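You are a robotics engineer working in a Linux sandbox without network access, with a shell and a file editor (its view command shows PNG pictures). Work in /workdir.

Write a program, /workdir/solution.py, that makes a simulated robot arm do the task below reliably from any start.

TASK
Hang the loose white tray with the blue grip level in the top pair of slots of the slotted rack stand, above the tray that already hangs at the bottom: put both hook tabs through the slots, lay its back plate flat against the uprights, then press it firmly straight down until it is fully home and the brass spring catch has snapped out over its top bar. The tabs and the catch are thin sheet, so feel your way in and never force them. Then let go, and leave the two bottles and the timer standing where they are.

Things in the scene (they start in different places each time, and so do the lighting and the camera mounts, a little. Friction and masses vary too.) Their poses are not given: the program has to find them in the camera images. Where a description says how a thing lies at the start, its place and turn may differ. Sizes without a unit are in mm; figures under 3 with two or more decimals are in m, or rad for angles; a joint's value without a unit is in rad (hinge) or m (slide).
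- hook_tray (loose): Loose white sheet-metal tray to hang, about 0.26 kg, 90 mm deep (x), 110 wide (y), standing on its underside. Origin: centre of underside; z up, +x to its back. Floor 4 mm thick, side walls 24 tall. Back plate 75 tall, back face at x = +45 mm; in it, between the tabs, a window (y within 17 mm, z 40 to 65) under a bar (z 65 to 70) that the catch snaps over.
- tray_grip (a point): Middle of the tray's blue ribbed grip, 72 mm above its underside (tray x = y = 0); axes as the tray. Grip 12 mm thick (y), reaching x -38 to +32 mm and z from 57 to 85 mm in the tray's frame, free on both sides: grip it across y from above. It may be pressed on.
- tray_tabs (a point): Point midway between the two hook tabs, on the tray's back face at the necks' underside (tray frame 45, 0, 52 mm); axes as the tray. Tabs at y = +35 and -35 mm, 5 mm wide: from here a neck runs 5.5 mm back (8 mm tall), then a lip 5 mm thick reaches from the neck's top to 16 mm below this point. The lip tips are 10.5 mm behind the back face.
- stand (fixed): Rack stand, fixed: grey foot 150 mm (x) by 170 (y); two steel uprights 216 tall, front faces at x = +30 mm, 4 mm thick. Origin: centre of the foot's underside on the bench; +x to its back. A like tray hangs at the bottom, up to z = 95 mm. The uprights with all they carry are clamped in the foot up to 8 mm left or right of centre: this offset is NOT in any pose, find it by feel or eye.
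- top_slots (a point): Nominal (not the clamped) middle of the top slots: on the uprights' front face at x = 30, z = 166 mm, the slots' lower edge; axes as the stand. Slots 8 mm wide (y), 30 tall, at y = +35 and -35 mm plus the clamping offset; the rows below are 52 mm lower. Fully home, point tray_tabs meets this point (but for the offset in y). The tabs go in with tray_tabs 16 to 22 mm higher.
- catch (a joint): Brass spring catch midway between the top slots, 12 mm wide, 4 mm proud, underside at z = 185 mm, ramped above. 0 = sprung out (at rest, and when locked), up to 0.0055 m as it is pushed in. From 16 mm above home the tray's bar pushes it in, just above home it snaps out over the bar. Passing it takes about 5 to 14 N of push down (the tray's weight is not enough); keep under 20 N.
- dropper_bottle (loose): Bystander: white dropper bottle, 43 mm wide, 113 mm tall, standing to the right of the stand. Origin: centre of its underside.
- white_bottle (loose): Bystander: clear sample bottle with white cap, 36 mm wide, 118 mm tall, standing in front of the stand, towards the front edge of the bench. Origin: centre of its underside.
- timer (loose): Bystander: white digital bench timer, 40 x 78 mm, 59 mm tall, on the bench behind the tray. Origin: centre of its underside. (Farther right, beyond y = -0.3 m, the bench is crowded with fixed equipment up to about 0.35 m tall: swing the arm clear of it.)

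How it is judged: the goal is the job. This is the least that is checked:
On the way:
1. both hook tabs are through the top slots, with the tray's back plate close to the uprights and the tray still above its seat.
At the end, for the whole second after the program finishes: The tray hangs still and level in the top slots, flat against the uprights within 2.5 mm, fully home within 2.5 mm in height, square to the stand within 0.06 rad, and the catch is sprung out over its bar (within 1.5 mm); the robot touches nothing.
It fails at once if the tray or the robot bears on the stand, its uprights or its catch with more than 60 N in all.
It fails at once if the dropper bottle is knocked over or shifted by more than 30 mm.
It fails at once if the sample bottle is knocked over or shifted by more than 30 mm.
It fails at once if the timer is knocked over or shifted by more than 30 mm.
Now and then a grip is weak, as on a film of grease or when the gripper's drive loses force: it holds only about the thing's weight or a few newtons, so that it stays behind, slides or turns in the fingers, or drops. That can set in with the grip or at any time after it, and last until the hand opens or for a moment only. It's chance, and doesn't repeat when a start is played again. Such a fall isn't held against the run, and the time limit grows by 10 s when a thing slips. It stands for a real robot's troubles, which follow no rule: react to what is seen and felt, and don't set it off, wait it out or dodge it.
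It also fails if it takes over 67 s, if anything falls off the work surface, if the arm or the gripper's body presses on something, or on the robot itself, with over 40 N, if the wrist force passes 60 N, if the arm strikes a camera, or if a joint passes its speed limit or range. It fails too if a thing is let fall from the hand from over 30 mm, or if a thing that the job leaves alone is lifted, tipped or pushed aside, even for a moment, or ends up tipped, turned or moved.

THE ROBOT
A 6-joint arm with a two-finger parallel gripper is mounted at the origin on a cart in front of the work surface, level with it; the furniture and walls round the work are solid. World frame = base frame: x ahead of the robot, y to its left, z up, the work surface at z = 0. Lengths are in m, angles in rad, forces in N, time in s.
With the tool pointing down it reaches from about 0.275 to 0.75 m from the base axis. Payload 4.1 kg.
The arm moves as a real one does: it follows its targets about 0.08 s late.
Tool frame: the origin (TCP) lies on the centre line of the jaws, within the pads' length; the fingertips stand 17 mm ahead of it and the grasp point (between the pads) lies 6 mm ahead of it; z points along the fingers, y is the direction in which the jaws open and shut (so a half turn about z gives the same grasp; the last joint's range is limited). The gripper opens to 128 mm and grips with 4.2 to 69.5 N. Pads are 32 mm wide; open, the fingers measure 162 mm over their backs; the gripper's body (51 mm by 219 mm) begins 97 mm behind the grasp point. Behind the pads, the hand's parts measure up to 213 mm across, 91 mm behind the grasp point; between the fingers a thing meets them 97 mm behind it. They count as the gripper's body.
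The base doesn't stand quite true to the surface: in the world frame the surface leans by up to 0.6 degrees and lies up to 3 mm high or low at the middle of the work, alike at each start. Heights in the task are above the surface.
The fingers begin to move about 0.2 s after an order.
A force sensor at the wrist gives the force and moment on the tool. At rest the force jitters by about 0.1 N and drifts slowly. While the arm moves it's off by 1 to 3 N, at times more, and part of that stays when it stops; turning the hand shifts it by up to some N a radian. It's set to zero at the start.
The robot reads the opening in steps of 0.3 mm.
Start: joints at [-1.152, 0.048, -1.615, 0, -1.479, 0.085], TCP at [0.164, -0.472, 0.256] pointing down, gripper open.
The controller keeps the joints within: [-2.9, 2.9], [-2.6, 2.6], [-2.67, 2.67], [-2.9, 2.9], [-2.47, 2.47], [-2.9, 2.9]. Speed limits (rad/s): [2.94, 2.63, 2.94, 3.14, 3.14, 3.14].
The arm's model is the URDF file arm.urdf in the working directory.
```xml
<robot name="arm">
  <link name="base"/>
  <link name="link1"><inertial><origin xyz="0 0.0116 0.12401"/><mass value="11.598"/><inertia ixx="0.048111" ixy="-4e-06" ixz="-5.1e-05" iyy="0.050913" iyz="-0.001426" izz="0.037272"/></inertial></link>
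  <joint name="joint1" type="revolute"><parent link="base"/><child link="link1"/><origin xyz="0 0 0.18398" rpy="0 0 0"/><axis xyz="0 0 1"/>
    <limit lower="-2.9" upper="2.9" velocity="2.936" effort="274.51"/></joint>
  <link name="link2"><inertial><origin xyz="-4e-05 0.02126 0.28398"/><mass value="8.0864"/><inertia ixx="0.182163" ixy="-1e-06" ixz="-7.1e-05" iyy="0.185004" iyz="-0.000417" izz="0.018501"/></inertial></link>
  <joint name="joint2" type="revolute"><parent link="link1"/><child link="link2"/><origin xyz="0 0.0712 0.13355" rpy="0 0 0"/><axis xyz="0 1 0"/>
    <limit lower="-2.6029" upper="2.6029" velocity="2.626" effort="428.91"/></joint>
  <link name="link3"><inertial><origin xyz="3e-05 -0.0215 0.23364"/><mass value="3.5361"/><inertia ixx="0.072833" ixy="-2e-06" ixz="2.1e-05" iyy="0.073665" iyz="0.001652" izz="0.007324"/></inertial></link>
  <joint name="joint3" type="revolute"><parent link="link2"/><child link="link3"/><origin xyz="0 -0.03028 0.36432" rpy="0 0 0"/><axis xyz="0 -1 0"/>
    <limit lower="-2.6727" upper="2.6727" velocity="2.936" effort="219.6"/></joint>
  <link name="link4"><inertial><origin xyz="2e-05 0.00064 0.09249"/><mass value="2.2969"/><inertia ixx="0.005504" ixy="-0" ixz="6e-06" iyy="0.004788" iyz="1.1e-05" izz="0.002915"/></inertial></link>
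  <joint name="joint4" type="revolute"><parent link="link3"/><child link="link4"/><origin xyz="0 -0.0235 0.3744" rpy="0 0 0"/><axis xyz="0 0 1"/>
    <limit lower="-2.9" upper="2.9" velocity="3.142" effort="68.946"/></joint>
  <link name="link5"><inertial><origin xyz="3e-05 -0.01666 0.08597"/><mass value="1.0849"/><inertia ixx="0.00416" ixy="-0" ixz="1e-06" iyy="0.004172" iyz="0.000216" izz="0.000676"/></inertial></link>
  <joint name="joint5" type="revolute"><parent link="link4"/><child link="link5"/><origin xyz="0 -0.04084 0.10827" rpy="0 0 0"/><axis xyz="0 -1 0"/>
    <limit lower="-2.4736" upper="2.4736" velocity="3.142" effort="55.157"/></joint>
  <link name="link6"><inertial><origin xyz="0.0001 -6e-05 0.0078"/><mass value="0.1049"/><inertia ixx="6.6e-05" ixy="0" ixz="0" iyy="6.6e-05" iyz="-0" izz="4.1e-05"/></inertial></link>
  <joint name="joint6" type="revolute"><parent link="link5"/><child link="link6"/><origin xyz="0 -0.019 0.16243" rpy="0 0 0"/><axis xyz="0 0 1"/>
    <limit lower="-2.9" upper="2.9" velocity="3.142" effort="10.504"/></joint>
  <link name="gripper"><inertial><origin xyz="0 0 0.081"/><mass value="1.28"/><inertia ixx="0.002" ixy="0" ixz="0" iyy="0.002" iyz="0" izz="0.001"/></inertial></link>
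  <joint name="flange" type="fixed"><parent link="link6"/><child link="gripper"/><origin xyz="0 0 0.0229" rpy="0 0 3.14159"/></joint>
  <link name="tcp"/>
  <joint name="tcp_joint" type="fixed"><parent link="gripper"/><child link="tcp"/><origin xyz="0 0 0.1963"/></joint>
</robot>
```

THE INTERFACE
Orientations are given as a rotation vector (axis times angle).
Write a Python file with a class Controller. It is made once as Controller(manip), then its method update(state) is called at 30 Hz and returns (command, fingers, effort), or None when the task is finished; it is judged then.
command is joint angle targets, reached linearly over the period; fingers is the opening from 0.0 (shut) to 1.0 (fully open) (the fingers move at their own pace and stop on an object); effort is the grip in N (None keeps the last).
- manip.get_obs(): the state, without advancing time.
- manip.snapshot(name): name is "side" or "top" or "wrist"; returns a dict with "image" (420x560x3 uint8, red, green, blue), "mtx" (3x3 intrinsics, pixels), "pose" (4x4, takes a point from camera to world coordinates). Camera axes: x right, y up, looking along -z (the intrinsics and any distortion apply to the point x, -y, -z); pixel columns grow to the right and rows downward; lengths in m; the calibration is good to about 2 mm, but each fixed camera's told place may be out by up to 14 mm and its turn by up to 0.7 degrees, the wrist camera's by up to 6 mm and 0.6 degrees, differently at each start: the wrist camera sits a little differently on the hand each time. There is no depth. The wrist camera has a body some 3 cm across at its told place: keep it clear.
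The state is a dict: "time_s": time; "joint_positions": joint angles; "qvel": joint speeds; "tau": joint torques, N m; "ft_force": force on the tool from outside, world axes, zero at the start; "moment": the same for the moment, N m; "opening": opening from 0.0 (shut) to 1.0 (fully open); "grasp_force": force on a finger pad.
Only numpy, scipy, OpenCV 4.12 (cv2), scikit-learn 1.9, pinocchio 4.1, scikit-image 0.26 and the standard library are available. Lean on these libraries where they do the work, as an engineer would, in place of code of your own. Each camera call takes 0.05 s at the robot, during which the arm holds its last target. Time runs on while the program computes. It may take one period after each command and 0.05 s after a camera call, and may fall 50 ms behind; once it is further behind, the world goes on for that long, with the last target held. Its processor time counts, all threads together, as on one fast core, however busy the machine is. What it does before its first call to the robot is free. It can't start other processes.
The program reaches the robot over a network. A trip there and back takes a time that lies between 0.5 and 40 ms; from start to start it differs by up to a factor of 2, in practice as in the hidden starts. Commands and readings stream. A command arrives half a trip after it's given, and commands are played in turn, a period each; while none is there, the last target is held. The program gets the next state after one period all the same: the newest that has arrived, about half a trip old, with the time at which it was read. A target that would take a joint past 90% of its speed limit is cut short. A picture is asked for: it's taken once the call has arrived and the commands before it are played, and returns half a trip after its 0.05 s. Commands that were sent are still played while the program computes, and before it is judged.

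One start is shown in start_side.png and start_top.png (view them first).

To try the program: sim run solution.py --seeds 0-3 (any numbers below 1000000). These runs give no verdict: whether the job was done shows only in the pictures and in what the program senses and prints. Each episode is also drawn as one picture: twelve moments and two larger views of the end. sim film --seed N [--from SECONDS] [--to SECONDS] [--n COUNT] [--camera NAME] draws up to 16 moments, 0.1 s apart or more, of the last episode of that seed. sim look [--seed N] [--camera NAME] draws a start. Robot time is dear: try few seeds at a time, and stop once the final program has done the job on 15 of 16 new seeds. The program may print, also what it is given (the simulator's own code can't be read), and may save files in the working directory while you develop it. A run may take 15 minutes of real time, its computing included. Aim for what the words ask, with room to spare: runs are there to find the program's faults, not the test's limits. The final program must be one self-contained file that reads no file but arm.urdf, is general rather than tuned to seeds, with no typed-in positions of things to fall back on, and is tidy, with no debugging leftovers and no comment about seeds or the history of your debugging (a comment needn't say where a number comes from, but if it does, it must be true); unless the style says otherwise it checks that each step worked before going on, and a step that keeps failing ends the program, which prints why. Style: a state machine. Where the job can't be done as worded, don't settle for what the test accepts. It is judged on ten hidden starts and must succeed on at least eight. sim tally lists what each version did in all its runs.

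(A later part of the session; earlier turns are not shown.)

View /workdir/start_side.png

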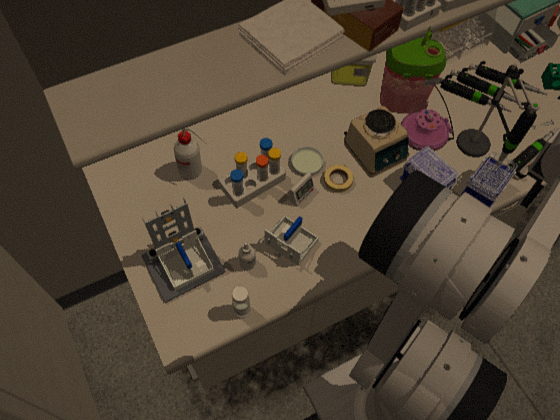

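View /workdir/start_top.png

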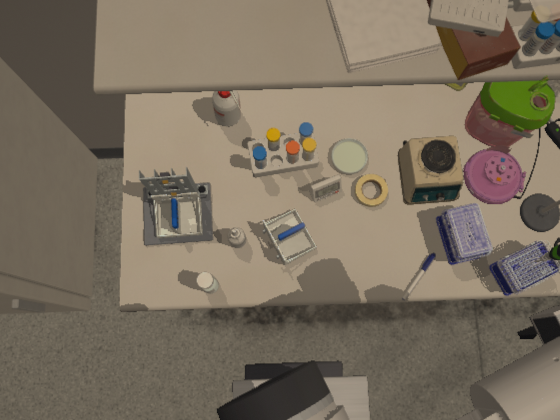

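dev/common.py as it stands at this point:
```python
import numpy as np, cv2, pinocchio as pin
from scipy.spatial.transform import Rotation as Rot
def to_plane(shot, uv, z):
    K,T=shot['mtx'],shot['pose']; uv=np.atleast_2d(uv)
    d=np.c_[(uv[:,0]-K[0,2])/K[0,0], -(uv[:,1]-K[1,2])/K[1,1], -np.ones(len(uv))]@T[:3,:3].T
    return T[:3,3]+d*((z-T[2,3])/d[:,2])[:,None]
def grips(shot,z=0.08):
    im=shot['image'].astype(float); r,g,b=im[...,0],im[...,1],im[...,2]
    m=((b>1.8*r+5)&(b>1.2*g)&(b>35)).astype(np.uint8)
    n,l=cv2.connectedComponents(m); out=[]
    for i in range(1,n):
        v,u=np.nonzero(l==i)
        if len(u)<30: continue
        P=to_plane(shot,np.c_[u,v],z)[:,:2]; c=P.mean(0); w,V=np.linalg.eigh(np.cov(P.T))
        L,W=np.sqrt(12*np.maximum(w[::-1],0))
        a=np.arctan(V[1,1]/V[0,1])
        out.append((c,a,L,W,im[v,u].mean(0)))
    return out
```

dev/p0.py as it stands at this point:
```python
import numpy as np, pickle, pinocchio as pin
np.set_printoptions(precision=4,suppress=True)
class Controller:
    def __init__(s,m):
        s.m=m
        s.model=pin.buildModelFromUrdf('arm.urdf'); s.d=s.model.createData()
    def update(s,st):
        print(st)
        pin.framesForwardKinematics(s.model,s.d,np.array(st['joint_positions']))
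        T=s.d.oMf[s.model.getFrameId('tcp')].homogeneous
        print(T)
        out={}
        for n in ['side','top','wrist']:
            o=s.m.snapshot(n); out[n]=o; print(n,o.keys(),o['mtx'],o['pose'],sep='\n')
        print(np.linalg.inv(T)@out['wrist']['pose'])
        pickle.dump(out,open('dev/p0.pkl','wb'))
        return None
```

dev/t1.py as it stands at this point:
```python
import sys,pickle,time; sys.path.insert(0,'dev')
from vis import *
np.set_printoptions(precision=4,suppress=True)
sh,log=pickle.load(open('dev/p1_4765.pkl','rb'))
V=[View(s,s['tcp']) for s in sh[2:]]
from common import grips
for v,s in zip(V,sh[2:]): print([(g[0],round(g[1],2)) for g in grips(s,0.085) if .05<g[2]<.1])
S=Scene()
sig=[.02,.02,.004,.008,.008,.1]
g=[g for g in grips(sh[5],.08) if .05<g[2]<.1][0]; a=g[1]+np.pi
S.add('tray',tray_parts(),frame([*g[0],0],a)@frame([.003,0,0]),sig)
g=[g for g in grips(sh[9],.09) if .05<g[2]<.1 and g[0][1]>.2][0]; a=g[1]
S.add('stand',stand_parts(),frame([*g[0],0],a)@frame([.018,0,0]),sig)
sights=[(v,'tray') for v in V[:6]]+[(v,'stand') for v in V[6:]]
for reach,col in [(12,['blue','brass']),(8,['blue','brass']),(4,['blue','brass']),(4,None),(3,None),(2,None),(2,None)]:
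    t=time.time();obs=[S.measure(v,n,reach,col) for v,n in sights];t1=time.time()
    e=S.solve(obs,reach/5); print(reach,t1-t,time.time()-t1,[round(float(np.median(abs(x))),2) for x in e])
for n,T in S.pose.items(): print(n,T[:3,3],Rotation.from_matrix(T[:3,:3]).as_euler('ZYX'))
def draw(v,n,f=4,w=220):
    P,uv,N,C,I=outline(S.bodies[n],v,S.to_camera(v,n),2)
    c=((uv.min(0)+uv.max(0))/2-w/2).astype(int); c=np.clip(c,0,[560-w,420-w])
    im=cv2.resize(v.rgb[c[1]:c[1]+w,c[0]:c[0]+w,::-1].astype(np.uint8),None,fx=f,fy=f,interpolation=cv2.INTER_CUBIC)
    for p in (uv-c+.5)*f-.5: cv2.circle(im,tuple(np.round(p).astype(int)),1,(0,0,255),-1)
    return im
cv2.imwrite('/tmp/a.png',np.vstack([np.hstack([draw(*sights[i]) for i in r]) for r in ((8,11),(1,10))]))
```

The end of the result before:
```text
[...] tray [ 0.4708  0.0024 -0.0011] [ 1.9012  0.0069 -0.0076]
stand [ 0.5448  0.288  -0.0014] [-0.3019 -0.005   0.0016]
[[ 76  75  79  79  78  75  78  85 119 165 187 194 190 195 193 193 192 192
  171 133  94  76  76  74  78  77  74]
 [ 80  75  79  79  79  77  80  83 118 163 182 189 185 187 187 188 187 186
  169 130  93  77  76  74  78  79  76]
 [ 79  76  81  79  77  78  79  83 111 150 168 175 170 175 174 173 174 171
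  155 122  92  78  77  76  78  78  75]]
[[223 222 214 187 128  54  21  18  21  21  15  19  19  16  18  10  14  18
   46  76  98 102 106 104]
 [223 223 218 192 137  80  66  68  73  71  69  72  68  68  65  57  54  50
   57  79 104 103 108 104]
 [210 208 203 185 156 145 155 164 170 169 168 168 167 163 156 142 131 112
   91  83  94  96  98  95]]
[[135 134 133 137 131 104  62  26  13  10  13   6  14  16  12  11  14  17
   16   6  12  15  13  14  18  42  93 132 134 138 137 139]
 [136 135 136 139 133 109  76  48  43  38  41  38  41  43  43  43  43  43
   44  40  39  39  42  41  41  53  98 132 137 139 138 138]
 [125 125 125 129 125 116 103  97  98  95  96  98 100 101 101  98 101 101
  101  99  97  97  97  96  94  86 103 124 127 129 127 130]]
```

```bash
cd /workdir; python - <<'E'
import sys,pickle; sys.path.insert(0,'dev')
from common import *
o=pickle.load(open('dev/p0.pkl','rb'))
def ray(s,uv):
    p=to_plane(s,uv,0)[0]; c=s['pose'][:3,3]; return c,(p-c)/np.linalg.norm(p-c)
im=np.hstack([o['top']['image'],o['side']['image']])[...,::-1]; cv2.imwrite('/tmp/a.png',im)
for z in (.2,.3,.35,.4,.45): print(z,to_plane(o['top'],[[97,84],[400,84]],z)[:,:2].round(3).tolist(),to_plane(o['side'],[[76,163],[300,80]],z)[:,:2].round(3).tolist())
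E
cat > solution.py <<'E'
"""Hang the loose tray in the top slots of the rack stand.

The top camera finds the two blue grips roughly. The wrist camera then fits outline models
of the stand and the tray, and corrects its own mount while doing so. The tabs are brought
in and pressed home by feel. Controller is a state machine: each state is a generator that
yields once per control period and returns the next state.
"""
import itertools

import cv2
import numpy as np
import pinocchio as pin
from numpy.linalg import inv, norm
from scipy.ndimage import map_coordinates
from scipy.optimize import least_squares
from scipy.spatial.transform import Rotation

MM = 1e-3
DT = 1 / 30

JOINT_RANGE = np.array([2.9, 2.6, 2.67, 2.9, 2.47, 2.9])
JOINT_SPEED = 1.7
JOINT_ACCEL = 5.0
FULL_OPENING = 128 * MM
GRIP_FORCE = 65.0

GRIP_MIDDLE = np.array([-3, 0, 78]) * MM    # tray frame: what the blue blob's centre shows
TABS = np.array([45, 0, 52]) * MM           # tray frame
SLOTS = np.array([30, 0, 166]) * MM         # stand frame, centred on the uprights
LOWER_TRAY = np.array([-14.6, 0, 8]) * MM   # stand frame
GRASP = np.array([4, 0, 73]) * MM           # tray frame: where the TCP goes
ENTRY_HEIGHT = 19 * MM
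TRAVEL_HEIGHT = 0.27                        # TCP height that clears the uprights
CARRY_HEIGHT = 0.14                         # tray height that clears the bottles


class Failure(Exception):
    """The job can't go on; the message says why."""


# ---------------------------------------------------------------- geometry

def frame(xyz=(0, 0, 0), yaw=0.0, pitch=0.0, roll=0.0):
    T = np.eye(4)
    T[:3, :3] = Rotation.from_euler("ZYX", [yaw, pitch, roll]).as_matrix()
    T[:3, 3] = xyz
    return T


def pointing_down(xyz, yaw=0.0, tilt=0.0):
    """Tool pose with the fingers down, tilted towards the camera's side by tilt."""
    return frame(xyz, yaw, -tilt, np.pi)


def nudge(step):
    """Transform from a shift and a rotation vector."""
    T = np.eye(4)
    T[:3, :3] = pin.exp3(np.asarray(step[3:], float))
    T[:3, 3] = step[:3]
    return T


def difference(A, B):
    """The step for which A @ nudge(step) is B."""
    D = inv(A) @ B
    return np.r_[D[:3, 3], pin.log3(D[:3, :3])]


def apply(T, points):
    return points @ T[:3, :3].T + T[:3, 3]


def at_height(T, z):
    T = T.copy()
    T[2, 3] = z
    return T


def heading(T):
    return np.arctan2(T[1, 0], T[0, 0])


def wrap(angle):
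    return (angle + np.pi) % (2 * np.pi) - np.pi


def ease(duration):
    """Minimum-jerk progress from 0 to 1, one value per period."""
    u = np.linspace(0, 1, int(np.ceil(duration / DT)) + 1)[1:]
    return u ** 3 * (10 - 15 * u + 6 * u ** 2)


class Arm:
    def __init__(self):
        self.model = pin.buildModelFromUrdf("arm.urdf")
        self.data = self.model.createData()
        self.tcp = self.model.getFrameId("tcp")

    def pose(self, q):
        pin.framesForwardKinematics(self.model, self.data, q)
        return self.data.oMf[self.tcp].homogeneous.copy()

    def joints(self, T, near=None):
        """Joint angles for tool pose T, or None if it is out of reach."""
        if near is None:
            bearing = np.arctan2(T[1, 3], T[0, 3])
            q = np.array([bearing, 0, -1.6, 0, -1.5, wrap(bearing - heading(T))])
        else:
            q = near.copy()
        for _ in range(50):
            error = difference(self.pose(q), T)
            if norm(error) < 1e-6:
                if near is None:
                    q[5] = wrap(q[5])
                return q if (np.abs(q) < JOINT_RANGE - 0.02).all() else None
            J = pin.computeFrameJacobian(self.model, self.data, q, self.tcp, pin.LOCAL)
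            q += np.clip(np.linalg.solve(J.T @ J + 1e-6 * np.eye(6), J.T @ error), -0.3, 0.3)
        return None


# ---------------------------------------------------------------- outline models

class Part:
    """A box (ranges in mm), perhaps with rounded edges. Without a colour it only hides others."""

    def __init__(self, x, y, z, colour="grey", radius=0.0, shift=np.zeros(3)):
        self.box = np.sort(np.array([x, y, z], float)) * MM + shift[:, None]
        self.colour = colour
        r = radius * MM
        self.vertices = np.array(list(itertools.product(*(self.box + [r, -r]))))
        if radius:
            ball = np.array([d for d in itertools.product(range(-2, 3), repeat=3) if any(d)], float)
            ball /= norm(ball, axis=1)[:, None]
            sides = np.sign(self.vertices - self.vertices.mean(0))
            self.vertices = np.vstack([corner + r * ball[(ball * side >= 0).all(1)]
                                       for corner, side in zip(self.vertices, sides)])


def tray_parts(shift=np.zeros(3)):
    sheets = [((-45, 45), (-55, 55), (0, 4)),
              ((-45, -42), (-55, 55), (4, 24)),
              ((41.5, 45), (-17, 17), (4, 40)),
              ((41.5, 45), (-17, 17), (65, 70))]
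    for s in (-1, 1):
        sheets += [((41.5, 45), (17 * s, 55 * s), (4, 75)),
                   ((-42, 41.5), (52 * s, 55 * s), (4, 24)),
                   ((45, 50.5), (32.5 * s, 37.5 * s), (52, 60)),
                   ((50.5, 55.5), (32.5 * s, 37.5 * s), (36, 60))]
    grip = Part((-38, 32), (-6, 6), (57, 85.5), "blue", 4.5, shift)
    return [grip] + [Part(*sheet, shift=shift) for sheet in sheets]


def stand_parts():
    parts = tray_parts(LOWER_TRAY)
    parts += [Part((26, 32), (-6, 6), (185.4, 194), "brass"),
              Part((26, 32), (-6, 6), (81.4, 90), "brass"),
              Part((32, 35), (-17, 17), (8, 214), None),
              Part((35, 56), (-10, 10), (70, 200), None),
              Part((-75, 75), (-77, 77), (0, 8), None)]
    for s in (-1, 1):
        parts += [Part((30, 34), (17 * s, 31 * s), (8, 216)),
                  Part((30, 34), (39 * s, 52 * s), (8, 216)),
                  Part((34, 54), (50 * s, 52 * s), (8, 216), None),
                  Part((34, 54), (17 * s, 19 * s), (8, 216), None)]
        parts += [Part((30, 34), (31 * s, 39 * s), z) for z in ((92, 114), (144, 166), (196, 216))]
    return parts


TRAY = tray_parts()
STAND = stand_parts()


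# ---------------------------------------------------------------- vision

class View:
    """One picture with its camera data."""

    def __init__(self, shot):
        self.K, self.told = shot["mtx"], shot["pose"]
        self.rgb = shot["image"].astype(np.float32)
        r, g, b = cv2.split(self.rgb ** 2 / 255)    # edges are placed in roughly linear light
        self.channels = {"grey": (r + g + b) / 3, "blue": b - 1.2 * r, "brass": r - b}
        self.hand = cv2.dilate((self.rgb.max(2) < 22).astype(np.uint8), np.ones((7, 7)))
        self.hand[345:] = 1     # the gripper's body fills the bottom of a wrist picture

    def project(self, p):
        return np.c_[self.K[0, 2] - self.K[0, 0] * p[:, 0] / p[:, 2],
                     self.K[1, 2] + self.K[1, 1] * p[:, 1] / p[:, 2]]

    def blue_bars(self, height, mount=np.eye(4)):
        """Centre and direction of each blue patch that has a grip's size if it lies at that height."""
        r, g, b = cv2.split(self.rgb)
        count, labels, stats, _ = cv2.connectedComponentsWithStats(
            ((b > 1.6 * r + 5) & (b > 1.2 * g) & (g > 1.25 * r) & (b > 30)).astype(np.uint8))
        camera = self.told @ mount
        bars = []
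        for i in range(1, count):
            if stats[i, cv2.CC_STAT_AREA] < 50:
                continue
            v, u = np.nonzero(labels == i)
            rays = np.c_[u, v, np.ones(len(u))] @ inv(self.K).T * [1, -1, -1] @ camera[:3, :3].T
            xy = camera[:2, 3] + rays[:, :2] * (height - camera[2, 3]) / rays[:, 2:]
            spread, axes = np.linalg.eigh(np.cov(xy.T))
            width, length = np.sqrt(12 * np.abs(spread))
            if 0.055 < length < 0.095 and 0.006 < width < 0.45 * length:
                bars.append((xy.mean(0), np.arctan(axes[1, 1] / (axes[0, 1] or 1e-9))))
        return bars

    def outline(self, parts, T):
        """Visible outline of a body with pose T in the camera: points, pixels, normals, colours."""
        points, normals, owner = [], [], []
        for i, part in enumerate(parts):
            if part.colour is None:
                continue
            uv = self.project(apply(T, part.vertices))
            ring = cv2.convexHull(uv.astype(np.float32), returnPoints=False)[:, 0]
            ring = np.r_[ring, ring[0]]
            sides = np.diff(uv[ring], axis=0)
            length = norm(sides, axis=1) + 1e-9
            ends = np.r_[0, np.cumsum(length)]
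            along = np.arange(0.5, min(ends[-1], 3000), 4.0 if part.colour == "grey" else 2.0)
            k = np.searchsorted(ends, along) - 1
            u = (along - ends[k]) / length[k]
            if len(part.vertices) == 8:
                off_corner = np.minimum(u, 1 - u) * length[k] > 1.5
                k, u = k[off_corner], u[off_corner]
            a, b = part.vertices[ring[k]], part.vertices[ring[k + 1]]
            points.append(a + u[:, None] * (b - a))
            normals.append(np.c_[sides[k, 1], -sides[k, 0]] / length[k, None])
            owner += [i] * len(k)
        points, normals = np.vstack(points), np.vstack(normals)
        colours = np.array([parts[i].colour for i in owner])
        seen = apply(T, points)
        uv, depth = self.project(seen), -seen[:, 2]
        eye = inv(T)[:3, 3]
        boxes = np.array([part.box for part in parts]) - eye[:, None]
        pixel_out = normals * [1, -1] @ T[:2, :3] * depth[:, None] / self.K[0, 0]

        def free_depth(targets):
            t = boxes[None] / (targets - eye + 1e-12)[:, None, :, None]
            near = np.minimum(t[..., 0], t[..., 1]).max(2)
            far = np.maximum(t[..., 0], t[..., 1]).min(2)
            near[near >= far] = np.inf
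            near[np.arange(len(targets)), owner] = np.inf
            return (near.min(1) - 1) * depth

        keep = free_depth(points + pixel_out) > np.where(colours == "grey", 6 * MM, -2 * MM)
        keep &= free_depth(points - pixel_out) > -3 * MM
        keep &= (uv > 6).all(1) & (uv < np.array(self.hand.shape[::-1]) - 7).all(1)
        keep[keep] = self.hand[uv[keep, 1].astype(int), uv[keep, 0].astype(int)] == 0
        return points[keep], uv[keep], normals[keep], colours[keep]

    def edge_offsets(self, uv, normals, colours, reach):
        """Distance along each normal to the likeliest image edge within reach pixels, or NaN."""
        s = np.arange(-reach - 1, reach + 1.01, 0.5)
        tangents = normals[:, ::-1] * [1, -1]
        xy = (uv[:, None, None] + s[:, None, None] * normals[:, None, None]
              + np.array([-1, 0, 1])[:, None] * tangents[:, None, None])
        profile = np.zeros(xy.shape[:2])
        for name, channel in self.channels.items():
            m = colours == name
            profile[m] = map_coordinates(channel, [xy[m, ..., 1], xy[m, ..., 0]],
                                         order=1, mode="nearest").mean(2)
        slope = profile[:, :-2] - profile[:, 2:]
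        grey = colours == "grey"
        slope[grey] = np.abs(slope[grey])
        before, here, after, s = slope[:, :-2], slope[:, 1:-1], slope[:, 2:], s[2:-2]
        floor = 1.0 + 0.03 * np.abs(profile).mean(1, keepdims=True)
        peak = (here >= before) & (here > after) & (here > floor)
        score = peak * np.sqrt(np.abs(here)) * np.exp(-(s / reach) ** 2)
        best = np.arange(len(uv)), score.argmax(1)
        before, here, after = before[best], here[best], after[best]
        offset = s[best[1]] + 0.25 * (before - after) / np.minimum(before - 2 * here + after, -1e-6)
        return np.where(score[best] > 0, offset, np.nan)


class Body:
    """A pose to be estimated, with a prior. A held body's pose is in the tool frame."""

    def __init__(self, parts, pose, sigma, held=False):
        self.parts, self.held = parts, held
        self.pose = self.prior = pose
        self.sigma = np.array(sigma)


class Scene:
    """Fits bodies, and the error of the wrist camera's mount, to edges in wrist pictures."""

    COARSE = ((14, False), (7, False))
    FINE = ((4, True), (2.5, True), (2, True))

    def __init__(self, camera_on_tool):
        self.camera_on_tool = camera_on_tool
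        self.mount = Body(None, np.eye(4), [4 * MM] * 3 + [0.008] * 3)
        self.edges = {}

    def in_camera(self, view, body):
        return inv((self.camera_on_tool if body.held else view.told) @ self.mount.pose) @ body.pose

    def match(self, view, body, reach, use_grey):
        points, uv, normals, colours = view.outline(body.parts, self.in_camera(view, body))
        offset = view.edge_offsets(uv, normals, colours, reach)
        ok = np.isfinite(offset) & (use_grey | (colours != "grey"))
        return points[ok], normals[ok], (uv + offset[:, None] * normals)[ok]

    def support(self, view, body, colour):
        """Share of the body's outline in that colour that lies on an image edge."""
        _, uv, normals, colours = view.outline(body.parts, self.in_camera(view, body))
        hits = np.abs(view.edge_offsets(uv, normals, colours, 2)[colours == colour]) < 1.0
        return hits.sum() / max(len(hits), 12)

    def solve(self, edges, free, scale):
        start = [body.pose for body in free]

        def residuals(x):
            for body, pose, step in zip(free, start, x.reshape(-1, 6)):
                body.pose = pose @ nudge(step)
            e = np.concatenate([((view.project(apply(self.in_camera(view, body), points)) - uv)
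                                 * normals).sum(1) for (view, body), (points, normals, uv) in edges.items()])
            cauchy = np.sign(e) * scale * np.sqrt(np.log1p((e / scale) ** 2))
            return np.concatenate([cauchy] + [difference(b.prior, b.pose) / b.sigma for b in free])

        residuals(least_squares(residuals, np.zeros(6 * len(free)), method="lm",
                                x_scale="jac", ftol=1e-4, max_nfev=150).x)

    def fit(self, body, views, passes):
        """Fit one body to some views, leaving all else as it is."""
        for reach, use_grey in passes:
            self.solve({(view, body): self.match(view, body, reach, use_grey) for view in views},
                       [body], reach / 4)

    def adjust(self, body, views, passes):
        """Add views of a body, and fit the mount and all bodies to all views so far."""
        for reach, use_grey in passes:
            for view in views:
                self.edges[view, body] = self.match(view, body, reach, use_grey)
            self.solve(self.edges, [self.mount, *dict.fromkeys(b for _, b in self.edges)], reach / 4)


ON_BENCH = [0.02, 0.02, 4 * MM, 0.007, 0.007, 0.15]
CLAMPED = [2 * MM, 0.3 * MM, 2 * MM, 0.01, 0.02, 0.01]
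SLIDING = [10 * MM, 0.5 * MM, 10 * MM, 0.015, 0.15, 0.015]


# ---------------------------------------------------------------- the state machine

class Controller:
    def __init__(self, manip):
        self.arm = Arm()
        self.manip = manip
        self.obs = None
        self.q = None
        self.fingers = 1.0
        self.zero = np.zeros(3)
        self.visits = {}
        self.machine = self.run()

    def update(self, state):
        self.obs = state
        if self.q is None:
            self.q = np.array(state["joint_positions"])
        try:
            next(self.machine)
        except StopIteration:
            return None
        return self.q, self.fingers, GRIP_FORCE

    def run(self):
        state = self.survey
        try:
            while state:
                name = state.__name__
                self.visits[name] = self.visits.get(name, 0) + 1
                if self.visits[name] > 5:
                    raise Failure(f"step '{name}' keeps failing")
                self.say(name)
                state = yield from state()
        except Failure as why:
            self.say(f"giving up: {why}")

    def say(self, text):
        print(f"{self.obs['time_s']:5.1f} s  {text}")

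    # ------------------------------------------------------------ senses

    def tool(self):
        return self.arm.pose(np.array(self.obs["joint_positions"]))

    def target(self):
        return self.arm.pose(self.q)

    def opening(self):
        return self.obs["opening"] * FULL_OPENING

    def force(self):
        """Force on the hand since the last tare, in the stand's axes."""
        return self.stand.pose[:3, :3].T @ (self.obs["ft_force"] - self.zero)

    def tare(self):
        samples = []
        for _ in range(4):
            yield
            samples.append(self.obs["ft_force"])
        self.zero = np.mean(samples, axis=0)

    def look(self):
        yield from self.settle()
        view = View(self.manip.snapshot("wrist"))
        return view

    def tabs(self, tool):
        """Where the held tray's tabs are, from their home in the stand's axes."""
        return apply(inv(self.stand.pose) @ tool @ self.held.pose, TABS) - SLOTS

    def tool_for(self, tabs):
        return self.stand.pose @ frame(SLOTS + tabs - TABS) @ inv(self.held.pose)

    # ------------------------------------------------------------ motions

    def wait(self, seconds):
        for _ in range(round(seconds / DT)):
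            yield

    def settle(self):
        yield from self.wait(0.13)
        for _ in range(15):
            if np.abs(self.obs["qvel"]).max() < 0.008:
                break
            yield

    def reach(self, T, near=None):
        q = self.arm.joints(T, near)
        if q is None:
            raise Failure("a pose is out of the arm's reach")
        return q

    def swing(self, *poses):
        """Move in joint space to the last pose, blending past the others."""
        path = [self.q] + [self.reach(T) for T in poses]
        steps = np.diff(path, axis=0)
        increments, begin = [], 0
        for step in steps:
            size = np.abs(step * [1.3, 1.6, 1.3, 1, 1, 0.75]).max()
            progress = ease(max(1.875 * size / JOINT_SPEED, np.sqrt(5.8 * size / JOINT_ACCEL), 0.3))
            for i, share in enumerate(np.diff(progress, prepend=0), begin):
                if i == len(increments):
                    increments.append(np.zeros(6))
                increments[i] += share * step
            begin = len(increments) - min(len(progress) // 3, 10)
        for increment in increments:
            self.q = self.q + increment
            yield

    def line(self, T, speed=0.25, stop=None):
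        """Move straight to T; returns True if stop() cut the move short."""
        start = self.target()
        step = difference(start, T)
        size = max(norm(step[:3]), 0.15 * norm(step[3:]))
        for u in ease(max(1.875 * size / speed, np.sqrt(5.8 * size / 1.2), 0.2)):
            self.q = self.reach(start @ nudge(u * step), self.q)
            yield
            if stop and stop():
                return True
        return False

    def creep(self, velocity):
        """One period at a velocity given in the stand's axes."""
        self.q = self.reach(frame(self.stand.pose[:3, :3] @ velocity * DT) @ self.target(), self.q)
        yield

    def touch(self, direction, distance, speed, limit):
        for _ in range(int(distance / speed / DT)):
            yield from self.creep(np.array(direction) * speed)
            if -self.force() @ direction > limit:
                return True
        return False

    def set_fingers(self, opening):
        self.fingers = opening / FULL_OPENING
        yield from self.wait(0.3)
        for _ in range(60):
            before = self.opening()
            yield from self.wait(0.1)
            if abs(self.opening() - before) < 0.4 * MM:
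                break

    # ------------------------------------------------------------ states

    def survey(self):
        self.scene = Scene(inv(self.tool()) @ self.manip.snapshot("wrist")["pose"])
        bars = View(self.manip.snapshot("top")).blue_bars(0.085)
        if len(bars) < 2:
            yield from self.wait(0.3)
            return self.survey
        bars.sort(key=lambda bar: -bar[0][1])
        self.stand_bar, self.tray_bar = bars[:2]
        return self.locate_stand

    def nearest_bar(self, view, xy, height):
        bars = [bar for bar in view.blue_bars(height, self.scene.mount.pose) if norm(bar[0] - xy) < 0.06]
        return min(bars, key=lambda bar: norm(bar[0] - xy), default=None)

    def locate_stand(self):
        middle = LOWER_TRAY + GRIP_MIDDLE
        rough = frame([*self.stand_bar[0], middle[2]], self.stand_bar[1]) @ frame(-middle)
        here = self.tool()
        bearing = np.arctan2(here[1, 3], here[0, 3])
        clear = frame(yaw=bearing + 0.15) @ pointing_down([0.38, 0, 0.36])
        self.fingers = 0.85
        yield from self.swing(clear, rough @ pointing_down([-0.085, 0, TRAVEL_HEIGHT], tilt=0.1))
        views = [(yield from self.look())]
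        bar = self.nearest_bar(views[0], self.stand_bar[0], middle[2])
        if bar is None:
            raise Failure("the wrist camera doesn't see the stand")
        self.stand = Body(STAND, frame([*bar[0], middle[2]], bar[1]) @ frame(-middle), ON_BENCH)
        self.scene.fit(self.stand, views, Scene.COARSE)
        yield from self.swing(self.stand.pose @ pointing_down([-0.045, 0, 0.215], tilt=0.6))
        views.append((yield from self.look()))
        yield from self.swing(self.stand.pose @ pointing_down([-0.06, 0, TRAVEL_HEIGHT]))
        views.append((yield from self.look()))
        self.scene.adjust(self.stand, views, Scene.COARSE + Scene.FINE)
        self.stand_views = views
        self.say(f"stand support {[round(self.scene.support(v, self.stand, c), 2) for v in views for c in ('blue', 'brass', 'grey')]}")
        return self.locate_tray

    def locate_tray(self):
        xy, yaw = self.tray_bar
        side = min((yaw + np.pi / 2, yaw - np.pi / 2), key=lambda a: abs(wrap(a)))
        across = frame([*xy, 0], side) @ pointing_down([-0.02, 0, 0.19])
        yield from self.swing(at_height(across, TRAVEL_HEIGHT), across)
        view = yield from self.look()
        bar = self.nearest_bar(view, xy, GRIP_MIDDLE[2])
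        if bar is None:
            raise Failure("the wrist camera doesn't see the tray")
        guesses = [Body(TRAY, frame([*bar[0], GRIP_MIDDLE[2]], bar[1] + turn) @ frame(-GRIP_MIDDLE), ON_BENCH)
                   for turn in (0, np.pi)]
        for guess in guesses:
            self.scene.fit(guess, [view], Scene.COARSE + Scene.FINE)
        scores = [self.scene.support(view, g, "grey") for g in guesses]
        self.say(f"tray scores {np.round(scores, 2)}")
        self.tray = guesses[np.argmax(scores)]
        self.tray_views = [view]
        for turn in (0, np.pi):
            self.grip = pointing_down(GRASP, turn)
            hang = self.stand.pose @ frame(SLOTS - TABS) @ self.grip
            if all(self.arm.joints(T) is not None for T in (self.tray.pose @ self.grip, hang)):
                return self.grasp
        raise Failure("no grasp")

    def grasp(self):
        self.fingers = 0.6
        yield from self.swing(self.tray.pose @ frame([0, 0, 0.065]) @ self.grip)
        self.tray_views.append((yield from self.look()))
        self.fingers = 0.35
        self.scene.adjust(self.tray, self.tray_views, Scene.COARSE[1:] + Scene.FINE)
        self.scene.adjust(self.stand, self.stand_views, Scene.FINE[1:])
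        self.say(f"mount {difference(np.eye(4), self.scene.mount.pose).round(4)}")
        self.say(f"stand {difference(np.eye(4), self.stand.pose).round(4)} tray {difference(np.eye(4), self.tray.pose).round(4)}")
        level = frame(self.tray.pose[:3, 3], heading(self.tray.pose))
        yield from self.line(self.tray.pose @ self.grip, 0.15)
        yield from self.settle()
        yield from self.tare()
        yield from self.set_fingers(0)
        self.say(f"opening {self.opening() / MM:.1f} {self.obs['grasp_force']:.1f} force {self.force().round(1)}")
        self.held = Body(TRAY, inv(self.grip), CLAMPED, held=True)
        return self.lift

    def check(self):
        view = yield from self.look()
        body = Body(TRAY, self.held.pose, SLIDING, held=True)
        self.scene.fit(body, [view], Scene.COARSE[1:] + Scene.FINE)
        self.say(f"held {difference(inv(self.grip), body.pose).round(4)} {[round(self.scene.support(view, body, c), 2) for c in ('blue', 'grey')]} force {self.force().round(1)}")
        return view

    def lift(self):
        yield from self.line(frame([0, 0, 0.012]) @ self.target(), 0.1)
        view = yield from self.check()
        self.scene.adjust(self.held, [view], Scene.FINE)
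        self.say(f"mount {difference(np.eye(4), self.scene.mount.pose).round(4)} held {difference(inv(self.grip), self.held.pose).round(4)}")
        return self.carry

    def carry(self):
        z = CARRY_HEIGHT + GRASP[2]
        yield from self.line(at_height(self.target(), z), 0.3)
        start = self.tabs(self.target())
        beside = at_height(self.tool_for([-0.05, min(start[1], -0.15) / 2 - 0.075, 0]), z)
        front = at_height(self.tool_for([-0.03, 0, 0]), z)
        yield from self.swing(beside, front)
        yield from self.line(self.tool_for([-0.016, 0, ENTRY_HEIGHT]))
        yield from self.check()
        return self.insert

    def insert(self):
        def tell(what):
            self.say(f"{what} {(self.tabs(self.tool()) / MM).round(1)} {(self.tabs(self.target()) / MM).round(1)} {self.force().round(1)}")
        yield from self.tare()
        hit = yield from self.touch([1, 0, 0], 0.02, 0.005, 4)
        tell("in")
        yield from self.wait(0.5)
        tell("in")
        yield from self.line(self.tool_for([-0.003, 0, ENTRY_HEIGHT]))
        for d in ([0, 1, 0], [0, -1, 0], [0, 0, 1]):
            yield from self.touch(d, 0.007, 0.003, 3)
            tell(f"probe {d}")
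            yield from self.line(self.tool_for([-0.003, 0, ENTRY_HEIGHT]))
        yield from self.touch([1, 0, 0], 0.02, 0.003, 2)
        yield from self.check()
        yield from self.touch([0, 0, -1], 0.025, 0.004, 16)
        tell("down")
        yield from self.wait(0.5)
        tell("down")
        yield from self.check()
        yield from self.touch([0, 0, 1], 0.006, 0.003, 3)
        tell("up")
        yield from self.touch([0, 0, -1], 0.006, 0.003, 3)
        yield from self.set_fingers(0.04)
        yield from self.look()
        yield from self.line(at_height(self.target(), TRAVEL_HEIGHT))
        self.fingers = 0.85
        yield from self.swing(self.stand.pose @ pointing_down([-0.06, 0, 0.27], tilt=0.5))
        yield from self.look()
E
cat > dev/mk.sh <<'E'
#!/bin/bash
# solution + recorder (+ optional fault injection file)
cat solution.py dev/rec.py $1 > dev/run.py
E
chmod +x dev/mk.sh; mkdir -p dev/log
cat > dev/rec.py <<'E'

import pickle, time as _time
np.set_printoptions(suppress=True, linewidth=150)
class _M:
    def __init__(s, m): s.m=m; s.shots=[]; s.c=None
    def get_obs(s): return s.m.get_obs()
    def snapshot(s, n):
        o=s.m.snapshot(n); s.shots.append(dict(o, name=n, t=s.c.obs['time_s'], q=s.c.obs['joint_positions'])); return o
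_Base=Controller
class Controller(_Base):
    def __init__(s, m):
        mm=_M(m); super().__init__(mm); mm.c=s; s._log=[]; s._n='%d'%(_time.time_ns()//1000000%10**9); s._said=[]; s._saved=False
    def say(s,t):
        s._said.append((s.obs['time_s'],t)); super().say(t)
    def _save(s):
        d=dict(shots=s.manip.shots, log=s._log, said=s._said)
        for k in ('stand','tray','held'):
            if getattr(s,k,None) is not None: d[k]=getattr(s,k).pose
        d['mount']=s.scene.mount.pose; d['X']=s.scene.camera_on_tool
        pickle.dump(d, open(f'dev/log/{s._n}.pkl','wb')); print('log', s._n)
    def update(s, st):
        try: r=super().update(st)
        except Exception:
            s._save(); raise
        s._log.append(dict(st, cmd=s.q.copy(), fingers=s.fingers))
        if r is None or (st['time_s']>64 and not s._saved): s._save(); s._saved=True
        return r
E
dev/mk.sh; sim run dev/run.py --seeds 1
```

```text
0.2 [[0.795, 0.471], [0.791, -0.203]] [[0.808, 0.423], [0.789, -0.18]]
0.3 [[0.749, 0.439], [0.745, -0.18]] [[0.722, 0.416], [0.704, -0.13]]
0.35 [[0.726, 0.422], [0.722, -0.168]] [[0.679, 0.412], [0.662, -0.105]]
0.4 [[0.703, 0.406], [0.699, -0.157]] [[0.636, 0.408], [0.62, -0.08]]
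0.45 [[0.679, 0.389], [0.676, -0.145]] [[0.592, 0.405], [0.578, -0.055]]
seed 1: ran (36.94 s, 0.55 s of it while the program computed)
  peaks (forces smoothed over 0.04 s; joint_speed as a share of its limit): {'wrist_N': 20.92, 'joint_speed': 0.71}
  printed:
      0.0 s  survey
      0.0 s  locate_stand
      6.9 s  stand support [np.float64(1.0), np.float64(1.0), np.float64(0.82), np.float64(1.0), np.float64(0.74), np.float64(0.79), np.float64(1.0), np.float64(0.86), np.float64(0.75)]
      6.9 s  locate_tray
      8.8 s  tray scores [0.95 0.6 ]
      8.8 s  grasp
     10.4 s  mount [-0.0003  0.0011 -0.0003 -0.0064 -0.0014 -0.0108]
     10.4 s  stand [ 0.4784  0.3166 -0.0022 -0.0028  0.006   0.2663] tray [ 0.4997 -0.0513 -0.0004 -0.0063 -0.0084 -1.3338]
     12.5 s  opening 11.8 65.0 force [-1.2  0.3  2.5]
     12.5 s  lift
     13.0 s  held [-0.0107  0.0009 -0.0187 -0.0598  0.0839  0.0121] [np.float64(0.51), np.float64(0.67)] force [ 0.7 -0.2 -1.6]
     13.0 s  mount [ 0.0008  0.0016 -0.0002 -0.0083  0.0014 -0.011 ] held [ 0.0003  0.0007 -0.0002 -0.0076 -0.0001 -0.0097]
     13.0 s  carry
     16.6 s  held [-0.0076  0.0021 -0.0025 -0.0239  0.0919 -0.0019] [np.float64(0.68), np.float64(0.68)] force [ 1.6  2.8 -2.3]
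     16.6 s  insert
     18.1 s  in [-10.3  -0.2  18.8] [-9.2 -0.  19. ] [-4.   0.2  0.4]
     18.6 s  in [-10.2  -0.3  18.5] [-9.2 -0.  19. ] [-6.1 -0.   0.9]
     18.9 s  probe [0, 1, 0] [-6.1 -0.9 19.3] [-3.   0.1 19. ] [-0.5 -3.3  0.3]
     20.6 s  probe [0, -1, 0] [-3.  -3.8 19. ] [-3.  -4.5 19. ] [-0.5  3.3 -0.5]
     22.1 s  probe [0, 0, 1] [-3.1 -0.7 22.5] [-3.  -0.  23.1] [ 0.6 -5.2 -3.1]
     23.8 s  held [-0.0065  0.0021 -0.0024 -0.0243  0.0999 -0.0072] [np.float64(0.74), np.float64(0.54)] force [-3.9 -8.8  1.5]
     29.2 s  down [ 0.  -0.6  0.5] [ 0.9 -0.  -2.3] [ -8.5 -10.   16.1]
     29.7 s  down [ 0.1 -0.5  0.4] [ 0.9 -0.  -2.3] [-9.4 -9.8 18.2]
     29.8 s  held [-0.0049  0.002  -0.0037 -0.0272  0.0653 -0.0079] [np.float64(0.94), np.float64(0.54)] force [-9.4 -9.8 18.3]
     31.4 s  up [-0.1 -0.6  1.6] [ 0.9 -0.   2.3] [ -0.3 -10.3  -3.5]
    log 220038676
seed 1 drawn, picture: /workdir/pics/film_3_1.png
1 run
```

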